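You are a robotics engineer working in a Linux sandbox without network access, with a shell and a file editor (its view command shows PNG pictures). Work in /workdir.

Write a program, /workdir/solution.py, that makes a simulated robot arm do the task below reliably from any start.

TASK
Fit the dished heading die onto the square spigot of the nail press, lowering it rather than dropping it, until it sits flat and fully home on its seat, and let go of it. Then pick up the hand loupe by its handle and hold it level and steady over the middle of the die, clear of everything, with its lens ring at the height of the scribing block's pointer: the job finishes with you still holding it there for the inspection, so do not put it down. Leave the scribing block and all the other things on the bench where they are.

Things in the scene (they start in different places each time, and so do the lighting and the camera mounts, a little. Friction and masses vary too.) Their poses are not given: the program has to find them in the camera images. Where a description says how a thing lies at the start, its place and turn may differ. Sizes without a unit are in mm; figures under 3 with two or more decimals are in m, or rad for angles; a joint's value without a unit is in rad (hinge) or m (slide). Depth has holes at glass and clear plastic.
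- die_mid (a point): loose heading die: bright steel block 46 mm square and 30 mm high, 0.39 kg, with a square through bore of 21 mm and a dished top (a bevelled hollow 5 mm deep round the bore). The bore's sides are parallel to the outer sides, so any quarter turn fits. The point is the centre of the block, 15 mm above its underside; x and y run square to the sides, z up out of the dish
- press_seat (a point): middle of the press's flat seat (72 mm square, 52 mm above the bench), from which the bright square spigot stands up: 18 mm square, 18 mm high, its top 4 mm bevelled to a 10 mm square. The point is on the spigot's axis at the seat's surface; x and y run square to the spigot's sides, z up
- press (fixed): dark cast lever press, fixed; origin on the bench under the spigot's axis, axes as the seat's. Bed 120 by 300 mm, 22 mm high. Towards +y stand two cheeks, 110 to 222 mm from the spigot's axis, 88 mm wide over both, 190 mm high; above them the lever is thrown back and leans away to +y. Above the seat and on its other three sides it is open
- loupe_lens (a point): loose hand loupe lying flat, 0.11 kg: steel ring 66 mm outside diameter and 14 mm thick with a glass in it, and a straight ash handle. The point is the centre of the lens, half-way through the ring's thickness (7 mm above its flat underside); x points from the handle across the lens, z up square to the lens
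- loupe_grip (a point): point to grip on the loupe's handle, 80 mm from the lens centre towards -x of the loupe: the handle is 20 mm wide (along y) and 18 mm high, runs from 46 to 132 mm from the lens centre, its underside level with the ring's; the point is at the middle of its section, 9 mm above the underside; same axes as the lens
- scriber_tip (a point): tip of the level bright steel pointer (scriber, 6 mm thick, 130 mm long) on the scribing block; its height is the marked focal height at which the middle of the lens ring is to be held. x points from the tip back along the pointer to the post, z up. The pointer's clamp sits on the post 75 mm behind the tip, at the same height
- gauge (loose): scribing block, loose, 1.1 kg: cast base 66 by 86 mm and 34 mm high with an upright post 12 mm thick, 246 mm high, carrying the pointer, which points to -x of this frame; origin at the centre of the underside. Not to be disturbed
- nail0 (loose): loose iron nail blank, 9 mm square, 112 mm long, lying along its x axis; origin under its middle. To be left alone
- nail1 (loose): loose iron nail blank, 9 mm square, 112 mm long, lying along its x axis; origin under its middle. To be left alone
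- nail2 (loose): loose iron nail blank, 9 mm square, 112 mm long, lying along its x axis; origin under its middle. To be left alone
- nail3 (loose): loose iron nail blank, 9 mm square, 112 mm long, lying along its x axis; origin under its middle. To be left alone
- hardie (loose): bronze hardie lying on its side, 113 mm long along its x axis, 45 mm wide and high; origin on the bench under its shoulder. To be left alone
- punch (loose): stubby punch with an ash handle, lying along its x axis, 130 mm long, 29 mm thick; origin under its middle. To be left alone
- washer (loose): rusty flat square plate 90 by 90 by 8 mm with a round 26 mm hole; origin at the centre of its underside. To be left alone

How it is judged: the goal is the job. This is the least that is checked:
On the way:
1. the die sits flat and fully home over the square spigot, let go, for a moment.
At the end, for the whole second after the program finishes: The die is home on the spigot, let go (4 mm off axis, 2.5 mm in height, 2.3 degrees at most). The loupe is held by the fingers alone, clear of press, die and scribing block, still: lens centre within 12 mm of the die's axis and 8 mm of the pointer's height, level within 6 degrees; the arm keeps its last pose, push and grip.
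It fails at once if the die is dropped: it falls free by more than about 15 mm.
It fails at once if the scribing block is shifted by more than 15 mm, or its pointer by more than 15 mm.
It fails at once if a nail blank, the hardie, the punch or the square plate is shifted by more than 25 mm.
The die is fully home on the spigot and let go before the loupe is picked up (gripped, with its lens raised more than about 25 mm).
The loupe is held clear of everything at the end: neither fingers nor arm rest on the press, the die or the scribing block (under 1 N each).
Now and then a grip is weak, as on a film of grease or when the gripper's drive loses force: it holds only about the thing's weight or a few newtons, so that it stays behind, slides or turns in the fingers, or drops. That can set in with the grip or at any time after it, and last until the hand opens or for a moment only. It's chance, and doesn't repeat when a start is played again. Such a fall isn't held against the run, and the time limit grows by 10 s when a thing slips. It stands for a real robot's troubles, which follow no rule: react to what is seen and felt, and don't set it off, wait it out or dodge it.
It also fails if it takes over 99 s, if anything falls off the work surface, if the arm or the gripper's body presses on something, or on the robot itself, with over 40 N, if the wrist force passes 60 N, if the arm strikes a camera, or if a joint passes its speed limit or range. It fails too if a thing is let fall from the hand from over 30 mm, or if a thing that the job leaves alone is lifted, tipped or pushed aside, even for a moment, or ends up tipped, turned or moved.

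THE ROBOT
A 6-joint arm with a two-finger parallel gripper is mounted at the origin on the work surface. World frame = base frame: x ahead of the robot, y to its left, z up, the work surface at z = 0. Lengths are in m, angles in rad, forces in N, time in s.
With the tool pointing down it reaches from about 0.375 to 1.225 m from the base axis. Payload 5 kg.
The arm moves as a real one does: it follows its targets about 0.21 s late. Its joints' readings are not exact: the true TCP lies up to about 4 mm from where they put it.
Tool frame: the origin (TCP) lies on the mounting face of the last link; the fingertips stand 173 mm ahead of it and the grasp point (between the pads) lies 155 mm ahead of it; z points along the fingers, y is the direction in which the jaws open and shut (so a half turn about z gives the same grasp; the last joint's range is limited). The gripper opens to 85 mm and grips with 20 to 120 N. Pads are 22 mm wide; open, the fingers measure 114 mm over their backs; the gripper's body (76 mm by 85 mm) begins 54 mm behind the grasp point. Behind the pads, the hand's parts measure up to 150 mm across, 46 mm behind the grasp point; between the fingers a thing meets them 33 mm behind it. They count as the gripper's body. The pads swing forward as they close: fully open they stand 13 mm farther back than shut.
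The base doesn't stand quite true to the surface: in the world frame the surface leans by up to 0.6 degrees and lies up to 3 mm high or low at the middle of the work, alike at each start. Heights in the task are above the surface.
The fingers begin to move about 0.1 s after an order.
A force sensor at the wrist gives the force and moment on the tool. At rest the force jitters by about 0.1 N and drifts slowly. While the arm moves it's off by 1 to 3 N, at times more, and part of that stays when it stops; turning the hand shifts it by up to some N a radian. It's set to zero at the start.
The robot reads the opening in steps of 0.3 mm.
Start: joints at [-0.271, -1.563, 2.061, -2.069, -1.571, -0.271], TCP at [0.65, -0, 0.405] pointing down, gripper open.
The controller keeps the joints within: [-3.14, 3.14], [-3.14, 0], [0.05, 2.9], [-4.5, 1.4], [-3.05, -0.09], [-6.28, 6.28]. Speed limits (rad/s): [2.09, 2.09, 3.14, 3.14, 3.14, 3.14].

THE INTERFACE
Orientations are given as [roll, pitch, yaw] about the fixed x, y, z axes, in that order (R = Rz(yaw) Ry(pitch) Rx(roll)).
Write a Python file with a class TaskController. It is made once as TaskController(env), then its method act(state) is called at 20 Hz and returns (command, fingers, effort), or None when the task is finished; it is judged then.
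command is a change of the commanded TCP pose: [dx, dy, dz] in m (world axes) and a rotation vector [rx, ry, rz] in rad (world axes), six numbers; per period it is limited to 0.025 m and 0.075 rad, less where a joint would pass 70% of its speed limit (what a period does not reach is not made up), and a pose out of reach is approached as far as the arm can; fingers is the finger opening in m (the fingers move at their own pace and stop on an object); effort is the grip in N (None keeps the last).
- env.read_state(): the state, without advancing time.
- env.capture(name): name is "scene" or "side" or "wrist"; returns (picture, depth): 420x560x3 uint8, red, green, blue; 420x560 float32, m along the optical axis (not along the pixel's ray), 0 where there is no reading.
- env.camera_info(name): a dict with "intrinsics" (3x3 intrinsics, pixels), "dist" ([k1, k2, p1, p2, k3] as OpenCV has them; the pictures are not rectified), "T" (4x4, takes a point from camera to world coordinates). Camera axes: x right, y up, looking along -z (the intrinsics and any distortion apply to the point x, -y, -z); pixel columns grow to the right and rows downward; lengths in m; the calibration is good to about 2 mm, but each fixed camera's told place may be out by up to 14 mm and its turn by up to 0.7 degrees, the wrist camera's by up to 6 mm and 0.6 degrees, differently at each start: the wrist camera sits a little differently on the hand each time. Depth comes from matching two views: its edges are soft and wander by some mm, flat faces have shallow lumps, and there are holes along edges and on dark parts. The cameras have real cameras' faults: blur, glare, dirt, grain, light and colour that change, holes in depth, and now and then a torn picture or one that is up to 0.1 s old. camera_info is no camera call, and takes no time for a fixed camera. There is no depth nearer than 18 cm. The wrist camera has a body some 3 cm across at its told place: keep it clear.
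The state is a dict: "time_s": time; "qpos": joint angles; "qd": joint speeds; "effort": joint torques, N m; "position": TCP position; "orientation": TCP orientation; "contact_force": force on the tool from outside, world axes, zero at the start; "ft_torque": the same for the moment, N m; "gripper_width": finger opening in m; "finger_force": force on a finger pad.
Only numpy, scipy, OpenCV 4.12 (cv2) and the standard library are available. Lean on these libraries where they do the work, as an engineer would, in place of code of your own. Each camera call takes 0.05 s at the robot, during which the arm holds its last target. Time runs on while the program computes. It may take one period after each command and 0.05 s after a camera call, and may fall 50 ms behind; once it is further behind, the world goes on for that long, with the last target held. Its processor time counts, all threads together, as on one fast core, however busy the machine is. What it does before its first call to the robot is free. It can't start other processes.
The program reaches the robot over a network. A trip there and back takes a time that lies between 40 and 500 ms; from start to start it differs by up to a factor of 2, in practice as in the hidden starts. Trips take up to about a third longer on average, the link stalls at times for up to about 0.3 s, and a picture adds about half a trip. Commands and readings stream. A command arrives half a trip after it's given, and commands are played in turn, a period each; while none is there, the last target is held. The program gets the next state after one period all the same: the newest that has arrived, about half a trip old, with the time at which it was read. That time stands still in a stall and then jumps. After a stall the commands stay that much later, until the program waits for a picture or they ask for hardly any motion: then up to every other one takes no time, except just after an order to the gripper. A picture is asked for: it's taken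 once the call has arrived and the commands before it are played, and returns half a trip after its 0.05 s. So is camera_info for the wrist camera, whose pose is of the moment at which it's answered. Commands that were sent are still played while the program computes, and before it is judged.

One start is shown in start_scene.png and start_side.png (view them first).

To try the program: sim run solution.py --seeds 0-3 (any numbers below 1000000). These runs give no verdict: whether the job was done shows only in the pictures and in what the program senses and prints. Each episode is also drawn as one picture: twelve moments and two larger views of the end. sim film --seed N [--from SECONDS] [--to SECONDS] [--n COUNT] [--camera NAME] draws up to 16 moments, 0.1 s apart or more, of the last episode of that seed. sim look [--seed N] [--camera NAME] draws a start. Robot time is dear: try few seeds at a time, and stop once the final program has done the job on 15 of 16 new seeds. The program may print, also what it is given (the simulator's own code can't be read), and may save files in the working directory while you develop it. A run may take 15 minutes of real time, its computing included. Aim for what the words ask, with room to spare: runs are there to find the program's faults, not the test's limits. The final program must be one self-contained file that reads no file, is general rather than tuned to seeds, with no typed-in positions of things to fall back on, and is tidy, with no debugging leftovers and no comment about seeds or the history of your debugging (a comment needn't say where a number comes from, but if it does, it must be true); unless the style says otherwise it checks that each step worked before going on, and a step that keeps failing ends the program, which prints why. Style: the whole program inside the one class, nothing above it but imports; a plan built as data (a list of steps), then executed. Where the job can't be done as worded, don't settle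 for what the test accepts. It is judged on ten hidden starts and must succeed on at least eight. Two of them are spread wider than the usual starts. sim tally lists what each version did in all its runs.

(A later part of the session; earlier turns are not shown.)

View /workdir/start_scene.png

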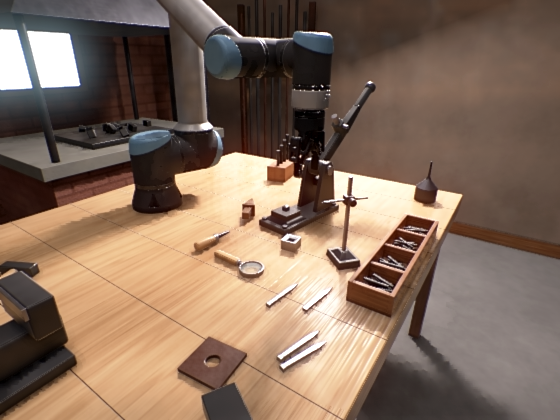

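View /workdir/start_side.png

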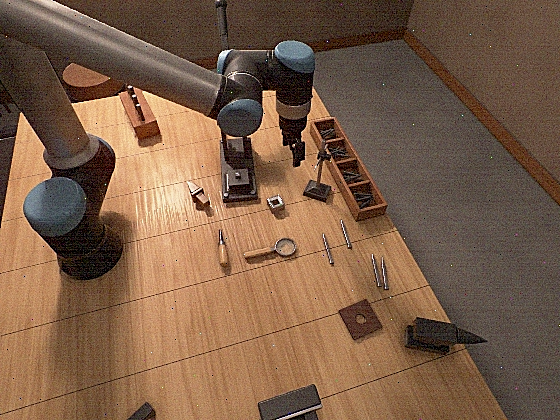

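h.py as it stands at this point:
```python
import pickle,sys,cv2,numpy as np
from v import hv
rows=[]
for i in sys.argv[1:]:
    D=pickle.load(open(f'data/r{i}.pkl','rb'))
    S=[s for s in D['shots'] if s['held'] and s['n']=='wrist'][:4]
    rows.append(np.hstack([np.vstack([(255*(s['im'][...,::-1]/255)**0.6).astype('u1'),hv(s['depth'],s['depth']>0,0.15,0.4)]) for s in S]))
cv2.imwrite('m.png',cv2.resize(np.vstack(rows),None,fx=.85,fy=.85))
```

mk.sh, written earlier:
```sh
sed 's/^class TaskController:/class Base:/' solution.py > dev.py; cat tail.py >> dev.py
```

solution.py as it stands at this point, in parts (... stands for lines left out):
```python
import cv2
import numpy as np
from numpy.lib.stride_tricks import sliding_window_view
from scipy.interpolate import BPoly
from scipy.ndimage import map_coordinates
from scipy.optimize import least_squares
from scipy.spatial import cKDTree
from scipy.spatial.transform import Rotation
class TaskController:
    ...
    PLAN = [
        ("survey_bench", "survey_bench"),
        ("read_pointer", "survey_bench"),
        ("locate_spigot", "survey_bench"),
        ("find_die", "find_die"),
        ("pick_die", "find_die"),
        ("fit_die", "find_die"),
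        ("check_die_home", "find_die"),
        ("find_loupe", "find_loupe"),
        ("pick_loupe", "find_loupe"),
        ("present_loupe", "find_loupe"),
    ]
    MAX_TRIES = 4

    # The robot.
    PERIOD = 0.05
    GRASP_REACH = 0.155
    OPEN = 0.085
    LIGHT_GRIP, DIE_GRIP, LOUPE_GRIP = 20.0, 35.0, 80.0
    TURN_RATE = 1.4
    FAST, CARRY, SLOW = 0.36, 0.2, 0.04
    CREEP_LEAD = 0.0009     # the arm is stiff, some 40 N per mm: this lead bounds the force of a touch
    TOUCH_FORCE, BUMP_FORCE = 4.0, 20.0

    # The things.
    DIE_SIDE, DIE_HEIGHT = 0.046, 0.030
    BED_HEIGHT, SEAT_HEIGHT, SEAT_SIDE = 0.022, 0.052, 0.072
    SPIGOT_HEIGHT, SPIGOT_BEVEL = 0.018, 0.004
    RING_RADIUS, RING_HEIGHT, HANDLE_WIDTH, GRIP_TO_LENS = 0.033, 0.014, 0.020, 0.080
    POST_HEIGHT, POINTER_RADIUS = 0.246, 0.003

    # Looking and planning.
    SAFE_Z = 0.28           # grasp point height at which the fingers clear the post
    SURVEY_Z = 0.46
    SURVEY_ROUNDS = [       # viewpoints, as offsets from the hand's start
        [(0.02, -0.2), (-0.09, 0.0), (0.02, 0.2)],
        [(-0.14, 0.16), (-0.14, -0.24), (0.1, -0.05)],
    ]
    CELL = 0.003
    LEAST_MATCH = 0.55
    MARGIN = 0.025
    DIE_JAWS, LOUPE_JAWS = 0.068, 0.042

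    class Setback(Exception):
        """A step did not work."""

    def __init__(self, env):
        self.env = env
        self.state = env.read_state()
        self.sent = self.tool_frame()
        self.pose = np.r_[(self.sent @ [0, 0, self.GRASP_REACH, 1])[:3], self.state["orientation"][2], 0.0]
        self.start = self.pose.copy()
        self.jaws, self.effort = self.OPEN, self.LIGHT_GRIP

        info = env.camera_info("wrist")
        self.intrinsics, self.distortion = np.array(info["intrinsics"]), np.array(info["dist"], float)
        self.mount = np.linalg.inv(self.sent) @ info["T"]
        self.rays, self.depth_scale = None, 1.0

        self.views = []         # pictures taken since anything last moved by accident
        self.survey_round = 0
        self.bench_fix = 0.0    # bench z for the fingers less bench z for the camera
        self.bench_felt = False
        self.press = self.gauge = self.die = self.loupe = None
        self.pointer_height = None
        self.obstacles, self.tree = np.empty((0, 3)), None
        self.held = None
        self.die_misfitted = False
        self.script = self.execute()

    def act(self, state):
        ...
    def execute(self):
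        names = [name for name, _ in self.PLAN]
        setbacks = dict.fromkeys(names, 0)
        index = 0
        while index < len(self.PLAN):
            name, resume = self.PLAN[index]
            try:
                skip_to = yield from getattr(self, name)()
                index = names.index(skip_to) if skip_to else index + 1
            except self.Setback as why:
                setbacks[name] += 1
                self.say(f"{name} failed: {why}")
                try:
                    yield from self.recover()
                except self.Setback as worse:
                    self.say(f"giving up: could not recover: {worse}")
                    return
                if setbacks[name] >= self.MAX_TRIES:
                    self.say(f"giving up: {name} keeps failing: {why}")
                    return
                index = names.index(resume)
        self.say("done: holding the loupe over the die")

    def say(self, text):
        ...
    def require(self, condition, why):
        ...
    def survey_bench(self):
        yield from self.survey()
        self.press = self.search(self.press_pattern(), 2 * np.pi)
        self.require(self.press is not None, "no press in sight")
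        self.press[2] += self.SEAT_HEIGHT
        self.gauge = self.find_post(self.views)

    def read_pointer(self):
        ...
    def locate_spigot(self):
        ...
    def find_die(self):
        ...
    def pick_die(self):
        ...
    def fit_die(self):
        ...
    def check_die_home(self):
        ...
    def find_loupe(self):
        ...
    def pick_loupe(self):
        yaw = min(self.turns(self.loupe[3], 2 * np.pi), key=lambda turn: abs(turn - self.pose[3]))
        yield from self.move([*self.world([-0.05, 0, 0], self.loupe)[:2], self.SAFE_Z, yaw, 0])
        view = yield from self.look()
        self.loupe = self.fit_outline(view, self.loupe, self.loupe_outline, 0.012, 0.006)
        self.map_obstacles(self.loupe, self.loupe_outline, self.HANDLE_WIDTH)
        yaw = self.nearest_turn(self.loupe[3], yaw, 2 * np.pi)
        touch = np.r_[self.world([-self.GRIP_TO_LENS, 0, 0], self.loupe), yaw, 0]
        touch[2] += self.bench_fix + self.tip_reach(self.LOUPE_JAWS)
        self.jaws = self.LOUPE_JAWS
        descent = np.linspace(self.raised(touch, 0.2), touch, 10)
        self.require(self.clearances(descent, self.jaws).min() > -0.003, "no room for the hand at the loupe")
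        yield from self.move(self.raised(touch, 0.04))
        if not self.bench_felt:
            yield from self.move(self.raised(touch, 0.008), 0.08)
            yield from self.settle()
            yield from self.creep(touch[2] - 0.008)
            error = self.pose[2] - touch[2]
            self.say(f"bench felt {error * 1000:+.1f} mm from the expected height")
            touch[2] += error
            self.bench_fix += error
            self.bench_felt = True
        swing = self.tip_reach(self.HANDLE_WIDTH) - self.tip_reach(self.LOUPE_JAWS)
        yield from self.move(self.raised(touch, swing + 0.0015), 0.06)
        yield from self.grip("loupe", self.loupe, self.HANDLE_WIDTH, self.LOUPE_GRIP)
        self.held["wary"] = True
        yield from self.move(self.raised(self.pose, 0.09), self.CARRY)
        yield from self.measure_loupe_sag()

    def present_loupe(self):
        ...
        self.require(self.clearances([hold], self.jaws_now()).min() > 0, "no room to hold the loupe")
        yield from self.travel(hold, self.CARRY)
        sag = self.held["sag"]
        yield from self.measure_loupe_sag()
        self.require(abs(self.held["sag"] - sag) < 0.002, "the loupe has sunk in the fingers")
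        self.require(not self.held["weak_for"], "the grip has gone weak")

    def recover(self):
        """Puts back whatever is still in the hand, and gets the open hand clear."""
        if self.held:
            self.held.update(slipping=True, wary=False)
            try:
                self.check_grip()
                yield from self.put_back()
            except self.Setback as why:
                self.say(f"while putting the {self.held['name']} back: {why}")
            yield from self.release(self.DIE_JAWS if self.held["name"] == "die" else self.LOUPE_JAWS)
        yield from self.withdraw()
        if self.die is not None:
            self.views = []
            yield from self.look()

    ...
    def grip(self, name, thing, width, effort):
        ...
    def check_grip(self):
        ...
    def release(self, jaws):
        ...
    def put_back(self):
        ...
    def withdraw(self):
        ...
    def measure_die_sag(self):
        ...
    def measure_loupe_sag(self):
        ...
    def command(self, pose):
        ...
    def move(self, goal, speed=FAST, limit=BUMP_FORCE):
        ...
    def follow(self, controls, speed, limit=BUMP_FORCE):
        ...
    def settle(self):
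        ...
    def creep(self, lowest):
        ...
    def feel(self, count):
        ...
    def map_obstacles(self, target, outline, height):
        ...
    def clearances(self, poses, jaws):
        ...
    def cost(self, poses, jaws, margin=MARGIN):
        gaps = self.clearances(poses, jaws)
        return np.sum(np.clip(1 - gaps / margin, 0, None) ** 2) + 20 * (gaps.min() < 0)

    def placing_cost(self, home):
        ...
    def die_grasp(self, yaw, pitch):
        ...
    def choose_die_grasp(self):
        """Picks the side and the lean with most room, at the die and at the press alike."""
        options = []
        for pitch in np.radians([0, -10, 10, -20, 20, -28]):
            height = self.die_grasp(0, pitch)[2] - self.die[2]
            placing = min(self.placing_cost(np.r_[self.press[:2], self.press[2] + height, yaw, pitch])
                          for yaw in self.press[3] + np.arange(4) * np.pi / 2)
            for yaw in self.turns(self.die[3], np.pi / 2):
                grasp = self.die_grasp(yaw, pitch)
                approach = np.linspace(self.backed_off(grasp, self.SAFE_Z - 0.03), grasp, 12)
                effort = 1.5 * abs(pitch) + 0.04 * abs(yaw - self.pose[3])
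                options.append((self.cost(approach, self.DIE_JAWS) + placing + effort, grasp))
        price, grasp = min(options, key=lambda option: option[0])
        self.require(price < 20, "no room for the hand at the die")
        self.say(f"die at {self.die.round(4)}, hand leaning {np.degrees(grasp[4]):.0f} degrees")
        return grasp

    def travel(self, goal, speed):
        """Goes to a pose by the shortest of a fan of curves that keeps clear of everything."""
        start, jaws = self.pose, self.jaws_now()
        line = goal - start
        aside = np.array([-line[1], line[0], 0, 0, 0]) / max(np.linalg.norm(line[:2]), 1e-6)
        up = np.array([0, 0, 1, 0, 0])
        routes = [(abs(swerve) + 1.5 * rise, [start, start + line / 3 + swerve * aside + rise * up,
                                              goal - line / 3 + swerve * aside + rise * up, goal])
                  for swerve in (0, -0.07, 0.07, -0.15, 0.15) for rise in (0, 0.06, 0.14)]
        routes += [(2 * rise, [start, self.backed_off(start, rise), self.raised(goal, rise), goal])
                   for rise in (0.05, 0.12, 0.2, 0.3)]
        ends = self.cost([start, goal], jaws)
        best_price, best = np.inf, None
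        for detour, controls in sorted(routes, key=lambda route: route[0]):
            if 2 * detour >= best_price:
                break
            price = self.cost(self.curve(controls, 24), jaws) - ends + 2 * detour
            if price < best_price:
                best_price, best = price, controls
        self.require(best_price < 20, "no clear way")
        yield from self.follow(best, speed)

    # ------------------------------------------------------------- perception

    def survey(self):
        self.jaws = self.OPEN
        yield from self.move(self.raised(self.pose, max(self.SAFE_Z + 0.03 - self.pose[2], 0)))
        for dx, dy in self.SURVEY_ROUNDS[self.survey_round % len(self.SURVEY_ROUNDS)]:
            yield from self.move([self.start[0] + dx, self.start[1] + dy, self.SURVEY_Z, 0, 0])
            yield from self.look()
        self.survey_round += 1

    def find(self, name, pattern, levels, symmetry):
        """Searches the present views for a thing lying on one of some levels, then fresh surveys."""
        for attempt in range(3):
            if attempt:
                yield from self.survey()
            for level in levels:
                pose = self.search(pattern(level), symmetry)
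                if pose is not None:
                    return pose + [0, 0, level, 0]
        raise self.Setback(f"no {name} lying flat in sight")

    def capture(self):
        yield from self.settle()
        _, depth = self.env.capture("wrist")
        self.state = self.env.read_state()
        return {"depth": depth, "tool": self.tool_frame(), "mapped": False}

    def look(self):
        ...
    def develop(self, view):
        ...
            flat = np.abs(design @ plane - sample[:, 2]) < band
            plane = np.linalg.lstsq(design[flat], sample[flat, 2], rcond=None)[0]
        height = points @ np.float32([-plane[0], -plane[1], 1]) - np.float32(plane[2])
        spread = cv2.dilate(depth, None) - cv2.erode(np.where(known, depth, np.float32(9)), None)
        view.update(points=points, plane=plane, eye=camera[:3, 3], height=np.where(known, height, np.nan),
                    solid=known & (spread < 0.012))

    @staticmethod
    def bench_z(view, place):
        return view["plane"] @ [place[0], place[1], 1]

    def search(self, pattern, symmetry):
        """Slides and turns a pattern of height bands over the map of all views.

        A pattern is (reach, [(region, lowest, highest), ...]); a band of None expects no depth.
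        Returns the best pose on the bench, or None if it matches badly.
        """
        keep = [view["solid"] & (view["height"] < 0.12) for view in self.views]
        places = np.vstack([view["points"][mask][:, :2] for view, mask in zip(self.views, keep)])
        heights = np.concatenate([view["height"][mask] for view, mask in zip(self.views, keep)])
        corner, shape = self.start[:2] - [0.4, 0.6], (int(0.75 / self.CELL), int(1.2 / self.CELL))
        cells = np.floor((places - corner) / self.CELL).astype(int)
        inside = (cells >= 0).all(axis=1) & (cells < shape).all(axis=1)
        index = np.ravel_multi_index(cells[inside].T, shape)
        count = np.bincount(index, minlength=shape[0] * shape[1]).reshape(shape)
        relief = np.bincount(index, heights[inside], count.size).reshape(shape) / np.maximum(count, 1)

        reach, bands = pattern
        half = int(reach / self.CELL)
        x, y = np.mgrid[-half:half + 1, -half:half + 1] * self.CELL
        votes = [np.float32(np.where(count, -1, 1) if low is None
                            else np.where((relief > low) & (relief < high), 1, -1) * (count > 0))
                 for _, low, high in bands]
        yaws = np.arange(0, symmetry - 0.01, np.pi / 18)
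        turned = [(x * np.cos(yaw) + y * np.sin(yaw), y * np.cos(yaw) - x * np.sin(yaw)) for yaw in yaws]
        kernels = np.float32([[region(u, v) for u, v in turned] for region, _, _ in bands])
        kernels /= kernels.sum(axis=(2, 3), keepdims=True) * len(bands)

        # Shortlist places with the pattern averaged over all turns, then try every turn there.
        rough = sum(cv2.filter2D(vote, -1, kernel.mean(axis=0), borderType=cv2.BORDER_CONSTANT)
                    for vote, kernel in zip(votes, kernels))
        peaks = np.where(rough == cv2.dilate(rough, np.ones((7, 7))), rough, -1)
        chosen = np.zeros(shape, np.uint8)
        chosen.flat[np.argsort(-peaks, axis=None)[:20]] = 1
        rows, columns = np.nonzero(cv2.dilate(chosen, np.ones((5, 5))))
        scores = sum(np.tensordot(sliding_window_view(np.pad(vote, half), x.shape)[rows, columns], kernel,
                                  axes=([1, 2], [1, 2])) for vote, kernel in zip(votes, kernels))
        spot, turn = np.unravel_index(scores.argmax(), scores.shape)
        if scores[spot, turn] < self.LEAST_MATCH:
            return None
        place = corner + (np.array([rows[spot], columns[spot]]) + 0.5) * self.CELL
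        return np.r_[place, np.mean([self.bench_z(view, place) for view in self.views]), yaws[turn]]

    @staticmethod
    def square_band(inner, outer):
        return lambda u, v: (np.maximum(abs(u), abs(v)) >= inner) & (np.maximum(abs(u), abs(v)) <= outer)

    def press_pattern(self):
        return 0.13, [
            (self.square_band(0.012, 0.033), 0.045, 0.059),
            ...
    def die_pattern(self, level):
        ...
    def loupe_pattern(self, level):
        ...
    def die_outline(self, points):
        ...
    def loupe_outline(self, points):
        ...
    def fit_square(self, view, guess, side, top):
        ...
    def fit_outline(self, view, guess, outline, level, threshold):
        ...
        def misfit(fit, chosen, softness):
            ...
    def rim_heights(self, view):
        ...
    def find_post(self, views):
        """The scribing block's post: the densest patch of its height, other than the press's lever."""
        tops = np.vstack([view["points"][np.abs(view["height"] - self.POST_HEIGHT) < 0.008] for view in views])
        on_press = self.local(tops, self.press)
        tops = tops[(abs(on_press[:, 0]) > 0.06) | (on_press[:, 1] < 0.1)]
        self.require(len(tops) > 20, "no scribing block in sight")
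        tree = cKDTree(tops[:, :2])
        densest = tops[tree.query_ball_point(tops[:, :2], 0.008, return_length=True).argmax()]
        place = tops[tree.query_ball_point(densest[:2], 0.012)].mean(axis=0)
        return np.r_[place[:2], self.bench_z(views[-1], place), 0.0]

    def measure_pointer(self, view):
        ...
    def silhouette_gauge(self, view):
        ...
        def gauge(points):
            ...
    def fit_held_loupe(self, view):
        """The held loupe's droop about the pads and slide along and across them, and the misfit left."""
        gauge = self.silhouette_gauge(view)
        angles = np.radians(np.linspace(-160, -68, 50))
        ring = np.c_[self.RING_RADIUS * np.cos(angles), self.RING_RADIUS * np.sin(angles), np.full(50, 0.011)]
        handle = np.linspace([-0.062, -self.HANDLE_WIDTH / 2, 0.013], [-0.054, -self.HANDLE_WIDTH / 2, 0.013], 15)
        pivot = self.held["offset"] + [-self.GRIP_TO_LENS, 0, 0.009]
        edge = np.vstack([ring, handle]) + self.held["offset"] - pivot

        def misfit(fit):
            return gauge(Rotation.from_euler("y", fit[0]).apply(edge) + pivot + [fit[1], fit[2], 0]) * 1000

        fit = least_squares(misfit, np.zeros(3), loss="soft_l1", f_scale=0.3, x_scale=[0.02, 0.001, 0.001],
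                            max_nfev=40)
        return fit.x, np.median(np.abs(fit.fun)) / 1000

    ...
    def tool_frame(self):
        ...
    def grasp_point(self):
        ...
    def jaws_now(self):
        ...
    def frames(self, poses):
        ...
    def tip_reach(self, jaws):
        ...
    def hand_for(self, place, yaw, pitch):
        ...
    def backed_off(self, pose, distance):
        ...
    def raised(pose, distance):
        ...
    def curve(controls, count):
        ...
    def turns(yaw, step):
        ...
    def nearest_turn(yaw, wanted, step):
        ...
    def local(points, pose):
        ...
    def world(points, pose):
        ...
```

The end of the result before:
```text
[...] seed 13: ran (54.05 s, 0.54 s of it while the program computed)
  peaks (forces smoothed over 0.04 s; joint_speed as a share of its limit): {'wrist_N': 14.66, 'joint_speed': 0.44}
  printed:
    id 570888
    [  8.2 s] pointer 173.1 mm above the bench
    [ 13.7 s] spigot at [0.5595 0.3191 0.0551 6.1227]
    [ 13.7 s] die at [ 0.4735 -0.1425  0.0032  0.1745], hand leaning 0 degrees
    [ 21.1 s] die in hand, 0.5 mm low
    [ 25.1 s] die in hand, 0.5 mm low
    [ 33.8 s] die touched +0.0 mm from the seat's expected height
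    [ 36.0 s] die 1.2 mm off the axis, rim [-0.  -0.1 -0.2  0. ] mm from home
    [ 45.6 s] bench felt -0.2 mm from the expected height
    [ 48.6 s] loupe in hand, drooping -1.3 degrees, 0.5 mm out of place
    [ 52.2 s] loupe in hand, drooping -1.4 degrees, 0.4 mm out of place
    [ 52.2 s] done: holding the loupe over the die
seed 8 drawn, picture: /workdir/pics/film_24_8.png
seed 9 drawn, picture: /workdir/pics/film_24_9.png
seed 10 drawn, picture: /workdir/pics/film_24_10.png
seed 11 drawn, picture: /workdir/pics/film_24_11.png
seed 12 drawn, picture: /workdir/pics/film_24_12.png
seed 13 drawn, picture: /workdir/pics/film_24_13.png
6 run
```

```bash
cd /workdir; sim film --seed 9 --from 102 --to 119 --n 16 --camera scene; python3 h.py 589237; python3 - <<'E'
import pickle,numpy as np
from solution import TaskController as T
np.set_printoptions(precision=2,suppress=True,linewidth=200)
for i in (213780,527707,619742,537313,570888,589237):
    D=pickle.load(open(f'/workdir/data/r{i}.pkl','rb'))
    s=[s for s in D['shots'] if s['held'] and s['held']['name']=='die'][-1]
    print(T.local(D['die'][:3],np.r_[D['press'][:3],s['pose'][3]])*1000,np.degrees(D['die'][3]-D['press'][3]),s['pose'][3],s['held']['grasp'])
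D=pickle.load(open(f'/workdir/data/r213780.pkl','rb'))
for st,p,j,e,h in D['log']:
    t=st['time_s']
    if (24<t<34 and int(t*20)%6==0) or np.linalg.norm(st['contact_force'])>12: print(round(t,2),p[2].round(4),st['position'][2].round(4),st['contact_force'].round(1),round(st['gripper_width'],4),round(st['finger_force'],1),j)
E
```

View /workdir/m.png

View /workdir/pics/part_3_9.png

```text
picture: /workdir/pics/part_3_9.png
[ 1.39 -1.2   0.05] -0.10427537111378077 3.2934036211790754 [ 0.62 -0.15  0.03  3.67  0.  ]
[ 0.24 -0.78  0.07] 0.21277757082738044 2.9123745329037174 [ 0.62 -0.04  0.03  1.96  0.  ]
[ 1.05 -0.77  0.11] 0.10552212319845126 2.849485278531744 [ 0.46 -0.07  0.02  3.03  0.  ]
[ 0.83 -0.47  0.06] 0.48595754863717217 2.9257216708645855 [0.58 0.   0.03 3.25 0.  ]
[ 1.11 -0.51  0.05] 0.5249027428885814 2.981081017006927 [ 0.48 -0.15  0.03  3.17  0.  ]
[ 1.48 -1.09  0.29] -0.03189639407165052 3.2935963669577633 [0.59 0.04 0.03 3.73 0.35]
24.03 0.1253 0.2817 [ 4.6  8.  -3.8] 0.0454 36.4 0.0
24.33 0.1115 0.2805 [ 4.4  7.7 -3.7] 0.0454 36.4 0.0
24.63 0.0996 0.2701 [ 4.6  8.2 -4. ] 0.0454 36.4 0.0
24.93 0.0989 0.2573 [ 4.4  7.9 -4.4] 0.0454 36.4 0.0
25.23 0.0989 0.254 [ 4.6  8.  -3.7] 0.0454 36.4 0.0
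25.53 0.0976 0.2535 [ 4.5  8.1 -3.8] 0.0454 36.4 0.0
25.83 0.0966 0.2525 [ 4.5  7.8 -3.9] 0.0454 36.4 0.0
26.13 0.0957 0.2516 [ 4.4  8.  -3.7] 0.0454 36.4 0.0
26.43 0.0948 0.2507 [ 4.7  8.  -3.9] 0.0454 36.4 0.0
26.73 0.0939 0.2498 [ 4.6  7.9 -3.7] 0.0454 36.4 0.0
27.03 0.093 0.2489 [ 4.5  8.  -3.8] 0.0454 36.4 0.0
27.33 0.0921 0.248 [ 4.8  8.  -4.1] 0.0454 36.4 0.0
27.63 0.0912 0.2471 [ 4.7  7.9 -3.9] 0.0454 36.4 0.0
27.93 0.0903 0.2462 [ 4.4  7.9 -3.7] 0.0454 36.4 0.0
28.23 0.0894 0.2453 [ 4.5  7.9 -3.8] 0.0454 36.4 0.0
28.53 0.0885 0.2444 [ 4.8  7.8 -3.9] 0.0454 36.4 0.0
28.83 0.0877 0.2436 [ 4.9  8.1 -3.6] 0.0454 36.4 0.0
29.13 0.0869 0.2428 [ 4.9  8.1 -4. ] 0.0454 36.4 0.0
29.43 0.0861 0.242 [ 5.1  8.  -3.8] 0.0454 36.4 0.0
29.73 0.0853 0.2412 [ 5.1  7.9 -3.7] 0.0454 36.4 0.0
30.03 0.0845 0.2404 [ 5.1  7.7 -3.7] 0.0454 36.5 0.0
30.33 0.0837 0.2396 [ 5.2  7.9 -3.7] 0.0454 36.5 0.0
30.63 0.0829 0.2388 [ 5.4  8.  -3.8] 0.0454 36.5 0.0
30.93 0.0821 0.238 [ 5.6  7.9 -3.9] 0.0454 36.5 0.0
31.23 0.0814 0.2373 [ 5.2  8.1 -3.9] 0.0454 36.5 0.0
31.53 0.0806 0.2365 [ 5.5  8.2 -4. ] 0.0454 36.5 0.0
31.83 0.0798 0.2357 [ 5.5  8.  -3.7] 0.0454 36.5 0.0
32.13 0.0791 0.235 [ 5.5  8.  -3.8] 0.0454 36.5 0.0
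32.43 0.0783 0.2342 [ 5.4  7.7 -3.7] 0.0454 36.5 0.0
32.73 0.0776 0.2335 [ 5.6  7.9 -3.5] 0.0454 36.5 0.0
33.03 0.0768 0.2327 [ 5.4  8.1 -3.7] 0.0454 36.5 0.0
33.33 0.0761 0.232 [ 5.8  8.1 -3.7] 0.0454 36.5 0.0
33.58 0.0772 0.2318 [ 2.3  7.6 10. ] 0.0454 38.1 0.0
33.63 0.0772 0.2318 [2.7 7.9 7.6] 0.0454 37.8 0.0
33.93 0.0772 0.2319 [ 5.9  7.8 -4. ] 0.0454 36.4 0.068
46.33 0.0174 0.172 [-6.8  7.6 17.3] 0.042 8.8 0.042
46.38 0.0174 0.172 [-9.2 10.1 25.7] 0.042 12.8 0.042
46.43 0.0174 0.1719 [-11.9  12.8  33.5] 0.042 16.7 0.042
46.48 0.0174 0.1719 [-12.8  14.   36.3] 0.042 18.3 0.042
46.53 0.0174 0.172 [-8.9  9.6 23.4] 0.042 11.8 0.042
46.58 0.0174 0.1721 [-5.2  5.5 11.3] 0.042 5.6 0.042
47.73 0.0206 0.1756 [-7.6  5.2 28.7] 0.0181 71.6 0.0
```

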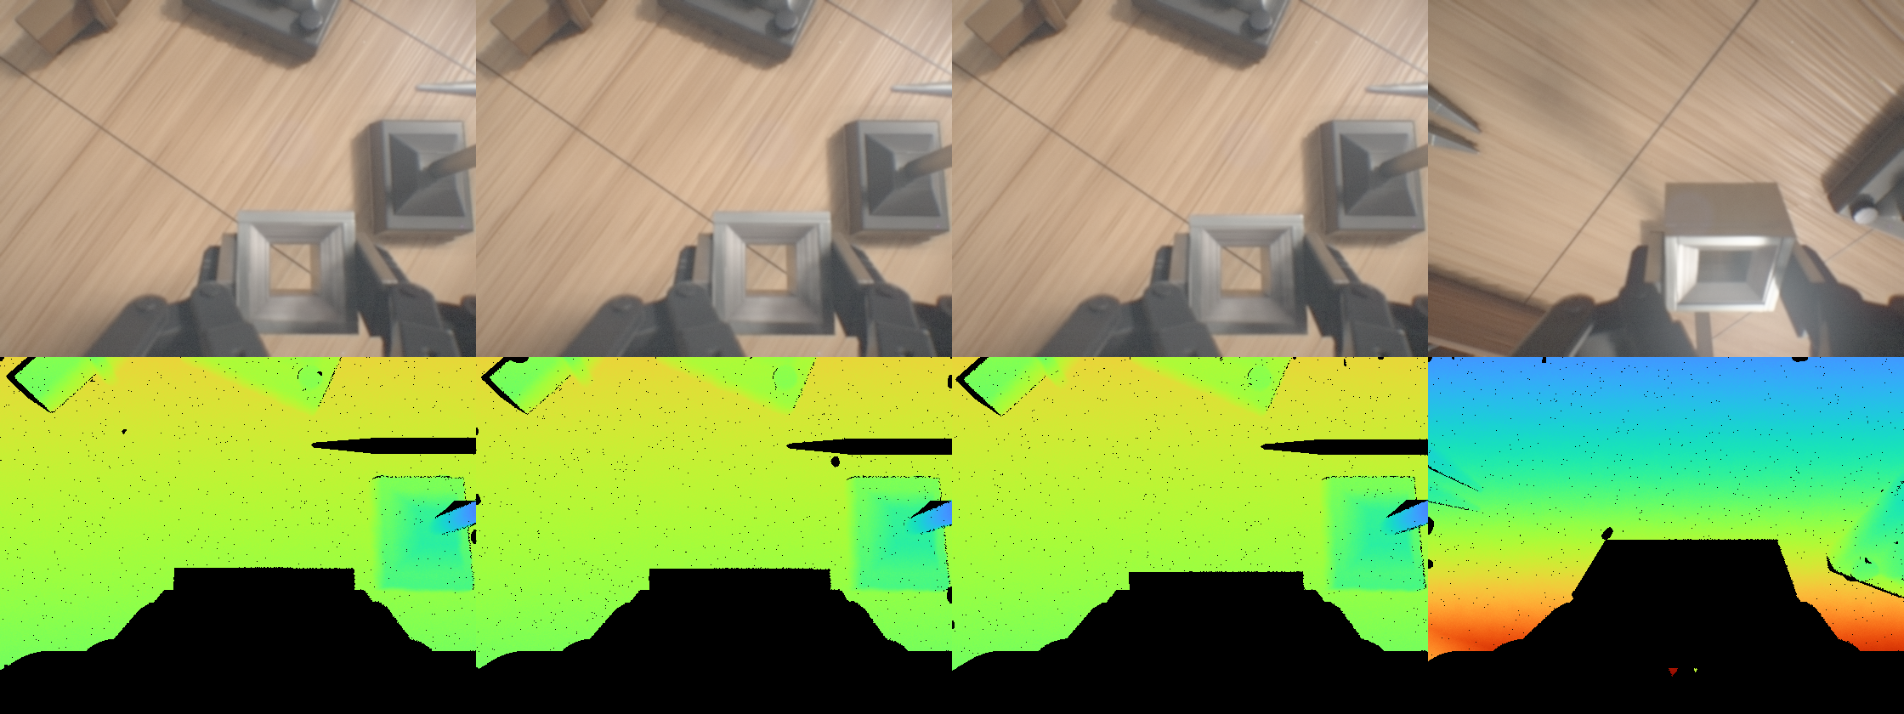

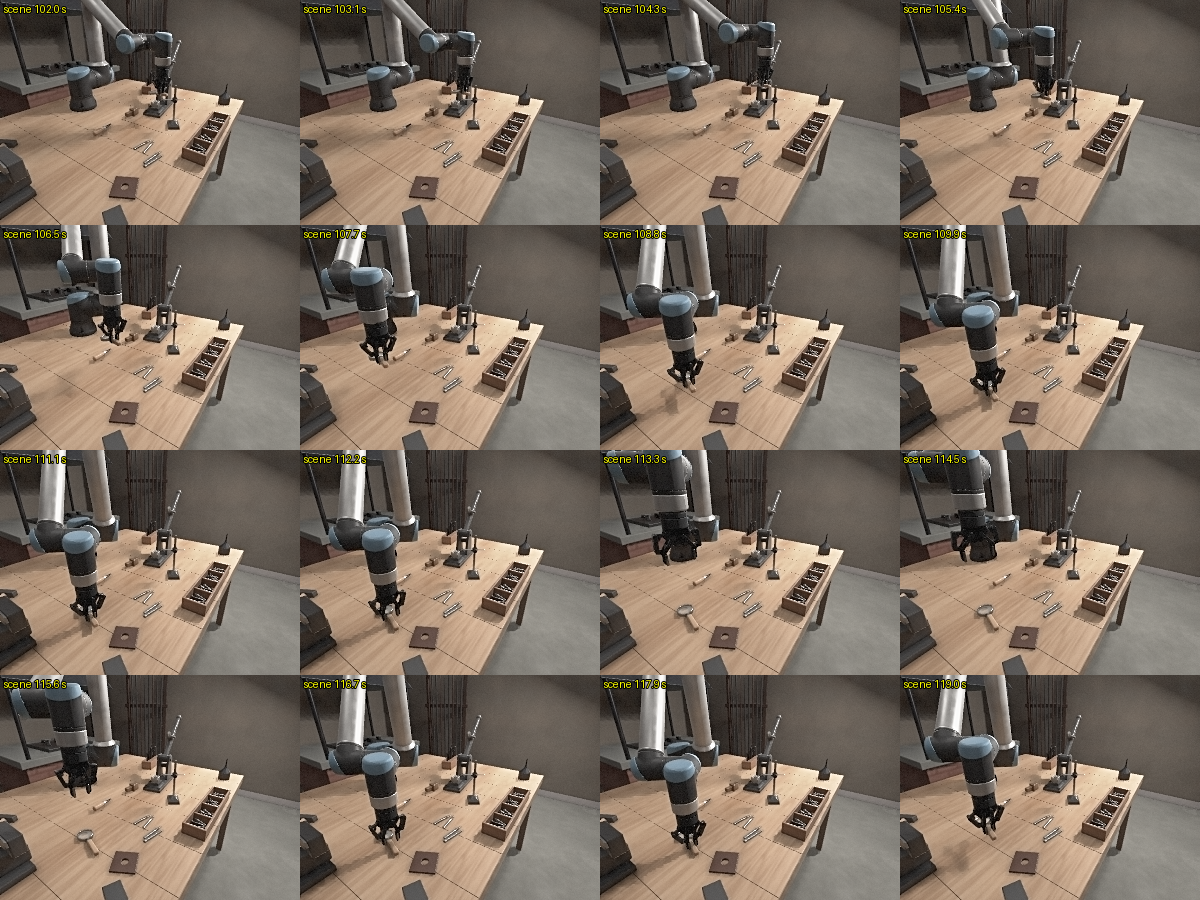

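```bash
cd /workdir; python3 - <<'E'
exec(open('ed.py').read())
rep("np.radians([0, -10, 10, -20, 20, -28])","np.radians([0, 10, 20, 28])")
rep('''        """Picks the side and the lean with most room, at the die and at the press alike."""''',
'''        """Picks the side and the lean with most room, at the die and at the press alike.

        The hand leans only towards its camera, which then sees the held die's side.
        """''')
between("    SURVEY_ROUNDS = [","    CELL =",'''    VIEWPOINTS = [          # offsets from the hand's start; the later ones are used only if needed
        (0.02, -0.2), (-0.09, 0.0), (0.02, 0.2), (0.1, 0.03), (-0.14, -0.24), (-0.14, 0.2),
    ]
''')
rep('''        self.views = []         # pictures taken since anything last moved by accident
        self.survey_round = 0
''','''        self.views = []
        self.first_valid = {"die": 0, "loupe": 0}   # per thing, the first view taken since it last moved
        self.viewpoints = cycle(self.VIEWPOINTS)
''')
rep("import cv2\n","from itertools import cycle\n\nimport cv2\n")
rep('''        yield from self.survey()
        self.press = self.search(self.press_pattern(), 2 * np.pi)''','''        for _ in range(3):
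            yield from self.survey(self.start[:2] + next(self.viewpoints))
        self.press = self.search(self.views, self.press_pattern(), 2 * np.pi)''')
between("    def survey(self)","    def capture(self)",'''    def survey(self, place):
        yield from self.move(self.raised(self.pose, max(self.SAFE_Z + 0.03 - self.pose[2], 0)))
        yield from self.move([*place, self.SURVEY_Z, 0, 0])
        yield from self.look()

    def find(self, name, pattern, levels, symmetry):
        """Searches for a thing lying on one of some levels, adding views until it shows up."""
        for place in [None, *(self.start[:2] + self.VIEWPOINTS[1::-1]), *(self.start[:2] + self.VIEWPOINTS[2:])]:
            if place is not None:
                yield from self.survey(place)
            for level in levels:
                pose = self.search(self.views[self.first_valid[name]:], pattern(level), symmetry)
                if pose is not None:
                    return pose + [0, 0, level, 0]
        raise self.Setback(f"no {name} lying flat in sight")

''')
rep("[None, *(self.start[:2] + self.VIEWPOINTS[1::-1]), *(self.start[:2] + self.VIEWPOINTS[2:])]","[None, *(self.start[:2] + self.VIEWPOINTS)]")
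i=s.index("    def search("); j=s.index("    @staticmethod\n    def square_band")
s=s[:i]+s[i:j].replace("self.views","views").replace("search(self, pattern","search(self, views, pattern").replace("the map of all views","a height map made from the views")+s[j:]
rep("yield from self.recover()","yield from self.recover(resume.removeprefix(\"find_\"))")
rep('''    def recover(self):
        """Puts back whatever is still in the hand, and gets the open hand clear."""''','''    def recover(self, name):
        """Puts back whatever is still in the hand, gets clear, and takes a fresh look for the named thing."""''')
rep('''        if self.die is not None:
            self.views = []
''','''        if name in self.first_valid:
            self.first_valid[name] = len(self.views)
''')
rep("np.full(50, 0.011)","np.full(50, 0.0125)")
rep("swing + 0.0015","swing + 0.002")
rep('''        return np.sum(np.clip(1 - gaps / margin, 0, None) ** 2) + 20 * (gaps.min() < 0)''',
'''        cramped = max(self.LEAST_REACH - np.linalg.norm(self.frames(poses)[:, :2, 3], axis=1).min(), 0)
        return np.sum(np.clip(1 - gaps / margin, 0, None) ** 2) + 60 * cramped + self.COLLISION * (gaps.min() < 0)''')
rep("    MARGIN = 0.025\n","    MARGIN = 0.025\n    COLLISION = 20.0        # the cost of a pose or a way that touches something\n")
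rep("price < 20, \"no room","price < self.COLLISION, \"no room"); rep("best_price < 20","best_price < self.COLLISION")
rep("    OPEN = 0.085\n","    LEAST_REACH = 0.39\n    OPEN = 0.085\n")
between("        \"\"\"The scribing block's post","        self.require(len(tops) > 20",'''        """The scribing block's post: the densest patch of its height over a base, other than the lever."""
        tops = np.vstack([view["points"][np.abs(view["height"] - self.POST_HEIGHT) < 0.008] for view in views])
        bases = np.vstack([view["points"][np.abs(view["height"] - 0.027) < 0.01][::4] for view in views])
        on_press = self.local(tops, self.press)
        tops = tops[(abs(on_press[:, 0]) > 0.06) | (on_press[:, 1] < 0.1)]
        tops = tops[cKDTree(bases[:, :2]).query(tops[:, :2])[0] < 0.035]
''')
save()
E
sh mk.sh; cp dev.py inj.py; cat >> inj.py <<'E'
    def fit_die(s):
        a=np.random.default_rng().uniform(0,6.28); d=0.0035*np.array([np.cos(a),np.sin(a),0]); print('inject',d)
        s.held['offset']=s.held['offset']+d*[0,1,0]; s.press[:3]+=s.world(d*[1,0,0],[0,0,0,3.14]); 
        yield from super().fit_die()
    def find_loupe(s):
        s.script.close() if False else None
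        s.stop=True; yield s.command(s.pose)
    def act(s,st):
        if getattr(s,'stop',0): s.dump(); return None
        return Base.act(s,st) if not s.log.append((st,s.pose.copy(),s.jaws,s.effort,0)) else None
E
sim run inj.py --seeds 14-16; sim run dev.py --seeds 9
```

```text
seed 14: ran (42.73 s, 0.34 s of it while the program computed)
  peaks (forces smoothed over 0.04 s; joint_speed as a share of its limit): {'wrist_N': 9.23, 'joint_speed': 0.44}
  printed:
    id 452963
    [  9.0 s] pointer 161.3 mm above the bench
    [ 14.3 s] spigot at [0.4961 0.2526 0.0533 0.194 ]
    [ 14.3 s] die at [0.6115 0.0015 0.0033 0.1745], hand leaning 0 degrees
    [ 21.4 s] die in hand, 2.5 mm low
    inject [-0.00115734  0.00330312  0.        ]
    [ 24.1 s] die in hand, 1.5 mm low
    [ 28.2 s] die touched +16.2 mm from the seat's expected height
    [ 30.2 s] die touched +15.4 mm from the seat's expected height
    [ 32.1 s] die touched +14.5 mm from the seat's expected height
    [ 38.9 s] die touched +0.6 mm from the seat's expected height
    [ 41.2 s] die 2.7 mm off the axis, rim [-0.1 -0.3 -0.1  0.1] mm from home
seed 15: ran (39.03 s, 0.3 s of it while the program computed)
  peaks (forces smoothed over 0.04 s; joint_speed as a share of its limit): {'wrist_N': 9.51, 'joint_speed': 0.44}
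  printed:
    id 428073
    [  9.1 s] pointer 167.8 mm above the bench
    [ 14.8 s] spigot at [0.4701 0.2501 0.0545 5.9941]
    [ 14.8 s] die at [ 0.6205 -0.1365  0.005   0.5236], hand leaning 0 degrees
    [ 22.1 s] die in hand, 1.5 mm low
    inject [ 0.00226904 -0.00266485  0.        ]
    [ 25.5 s] die in hand, 1.5 mm low
    [ 35.3 s] die touched +0.2 mm from the seat's expected height
    [ 37.5 s] die 1.7 mm off the axis, rim [0.3 0.1 0.  0.1] mm from home
seed 16: ran (42.18 s, 0.33 s of it while the program computed)
  peaks (forces smoothed over 0.04 s; joint_speed as a share of its limit): {'wrist_N': 33.08, 'joint_speed': 0.44}
  printed:
    id 742481
    [  9.4 s] pointer 178.9 mm above the bench
    [ 15.0 s] spigot at [0.4932 0.1551 0.0553 6.1747]
    [ 15.0 s] die at [ 0.5785 -0.1635  0.0049  0.8727], hand leaning 0 degrees
    [ 22.2 s] die in hand, -0.5 mm low
    inject [-0.00331521 -0.00112222  0.        ]
    [ 25.1 s] die in hand, -0.5 mm low
    [ 29.1 s] die touched +15.4 mm from the seat's expected height
    [ 31.0 s] die touched +14.4 mm from the seat's expected height
    [ 38.3 s] die touched +0.1 mm from the seat's expected height
    [ 40.7 s] die 2.4 mm off the axis, rim [-0.1 -0.1  0.  -0. ] mm from home
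seed 14 drawn, picture: /workdir/pics/film_27_14.png
seed 15 drawn, picture: /workdir/pics/film_27_15.png
seed 16 drawn, picture: /workdir/pics/film_27_16.png
3 run
seed 9: ran (53.28 s, 0.55 s of it while the program computed)
  peaks (forces smoothed over 0.04 s; joint_speed as a share of its limit): {'wrist_N': 38.49, 'joint_speed': 0.48}
  printed:
    id 492100
    [  9.0 s] pointer 165.0 mm above the bench
    [ 14.3 s] spigot at [0.4951 0.2062 0.0541 0.1513]
    [ 14.3 s] die at [0.5905 0.0435 0.0037 0.5236], hand leaning 20 degrees
    [ 21.3 s] die in hand, -0.5 mm low
    [ 23.7 s] die in hand, -0.5 mm low
    [ 32.3 s] die touched +0.6 mm from the seat's expected height
    [ 34.6 s] die 1.5 mm off the axis, rim [-0.5 -1.  -0.2  0.2] mm from home
    [ 43.8 s] bench felt +1.7 mm from the expected height
    [ 47.0 s] loupe in hand, drooping 1.5 degrees, 0.7 mm out of place
    [ 51.3 s] loupe in hand, drooping 1.5 degrees, 0.7 mm out of place
    [ 51.3 s] done: holding the loupe over the die
seed 9 drawn, picture: /workdir/pics/film_28_9.png
1 run
```

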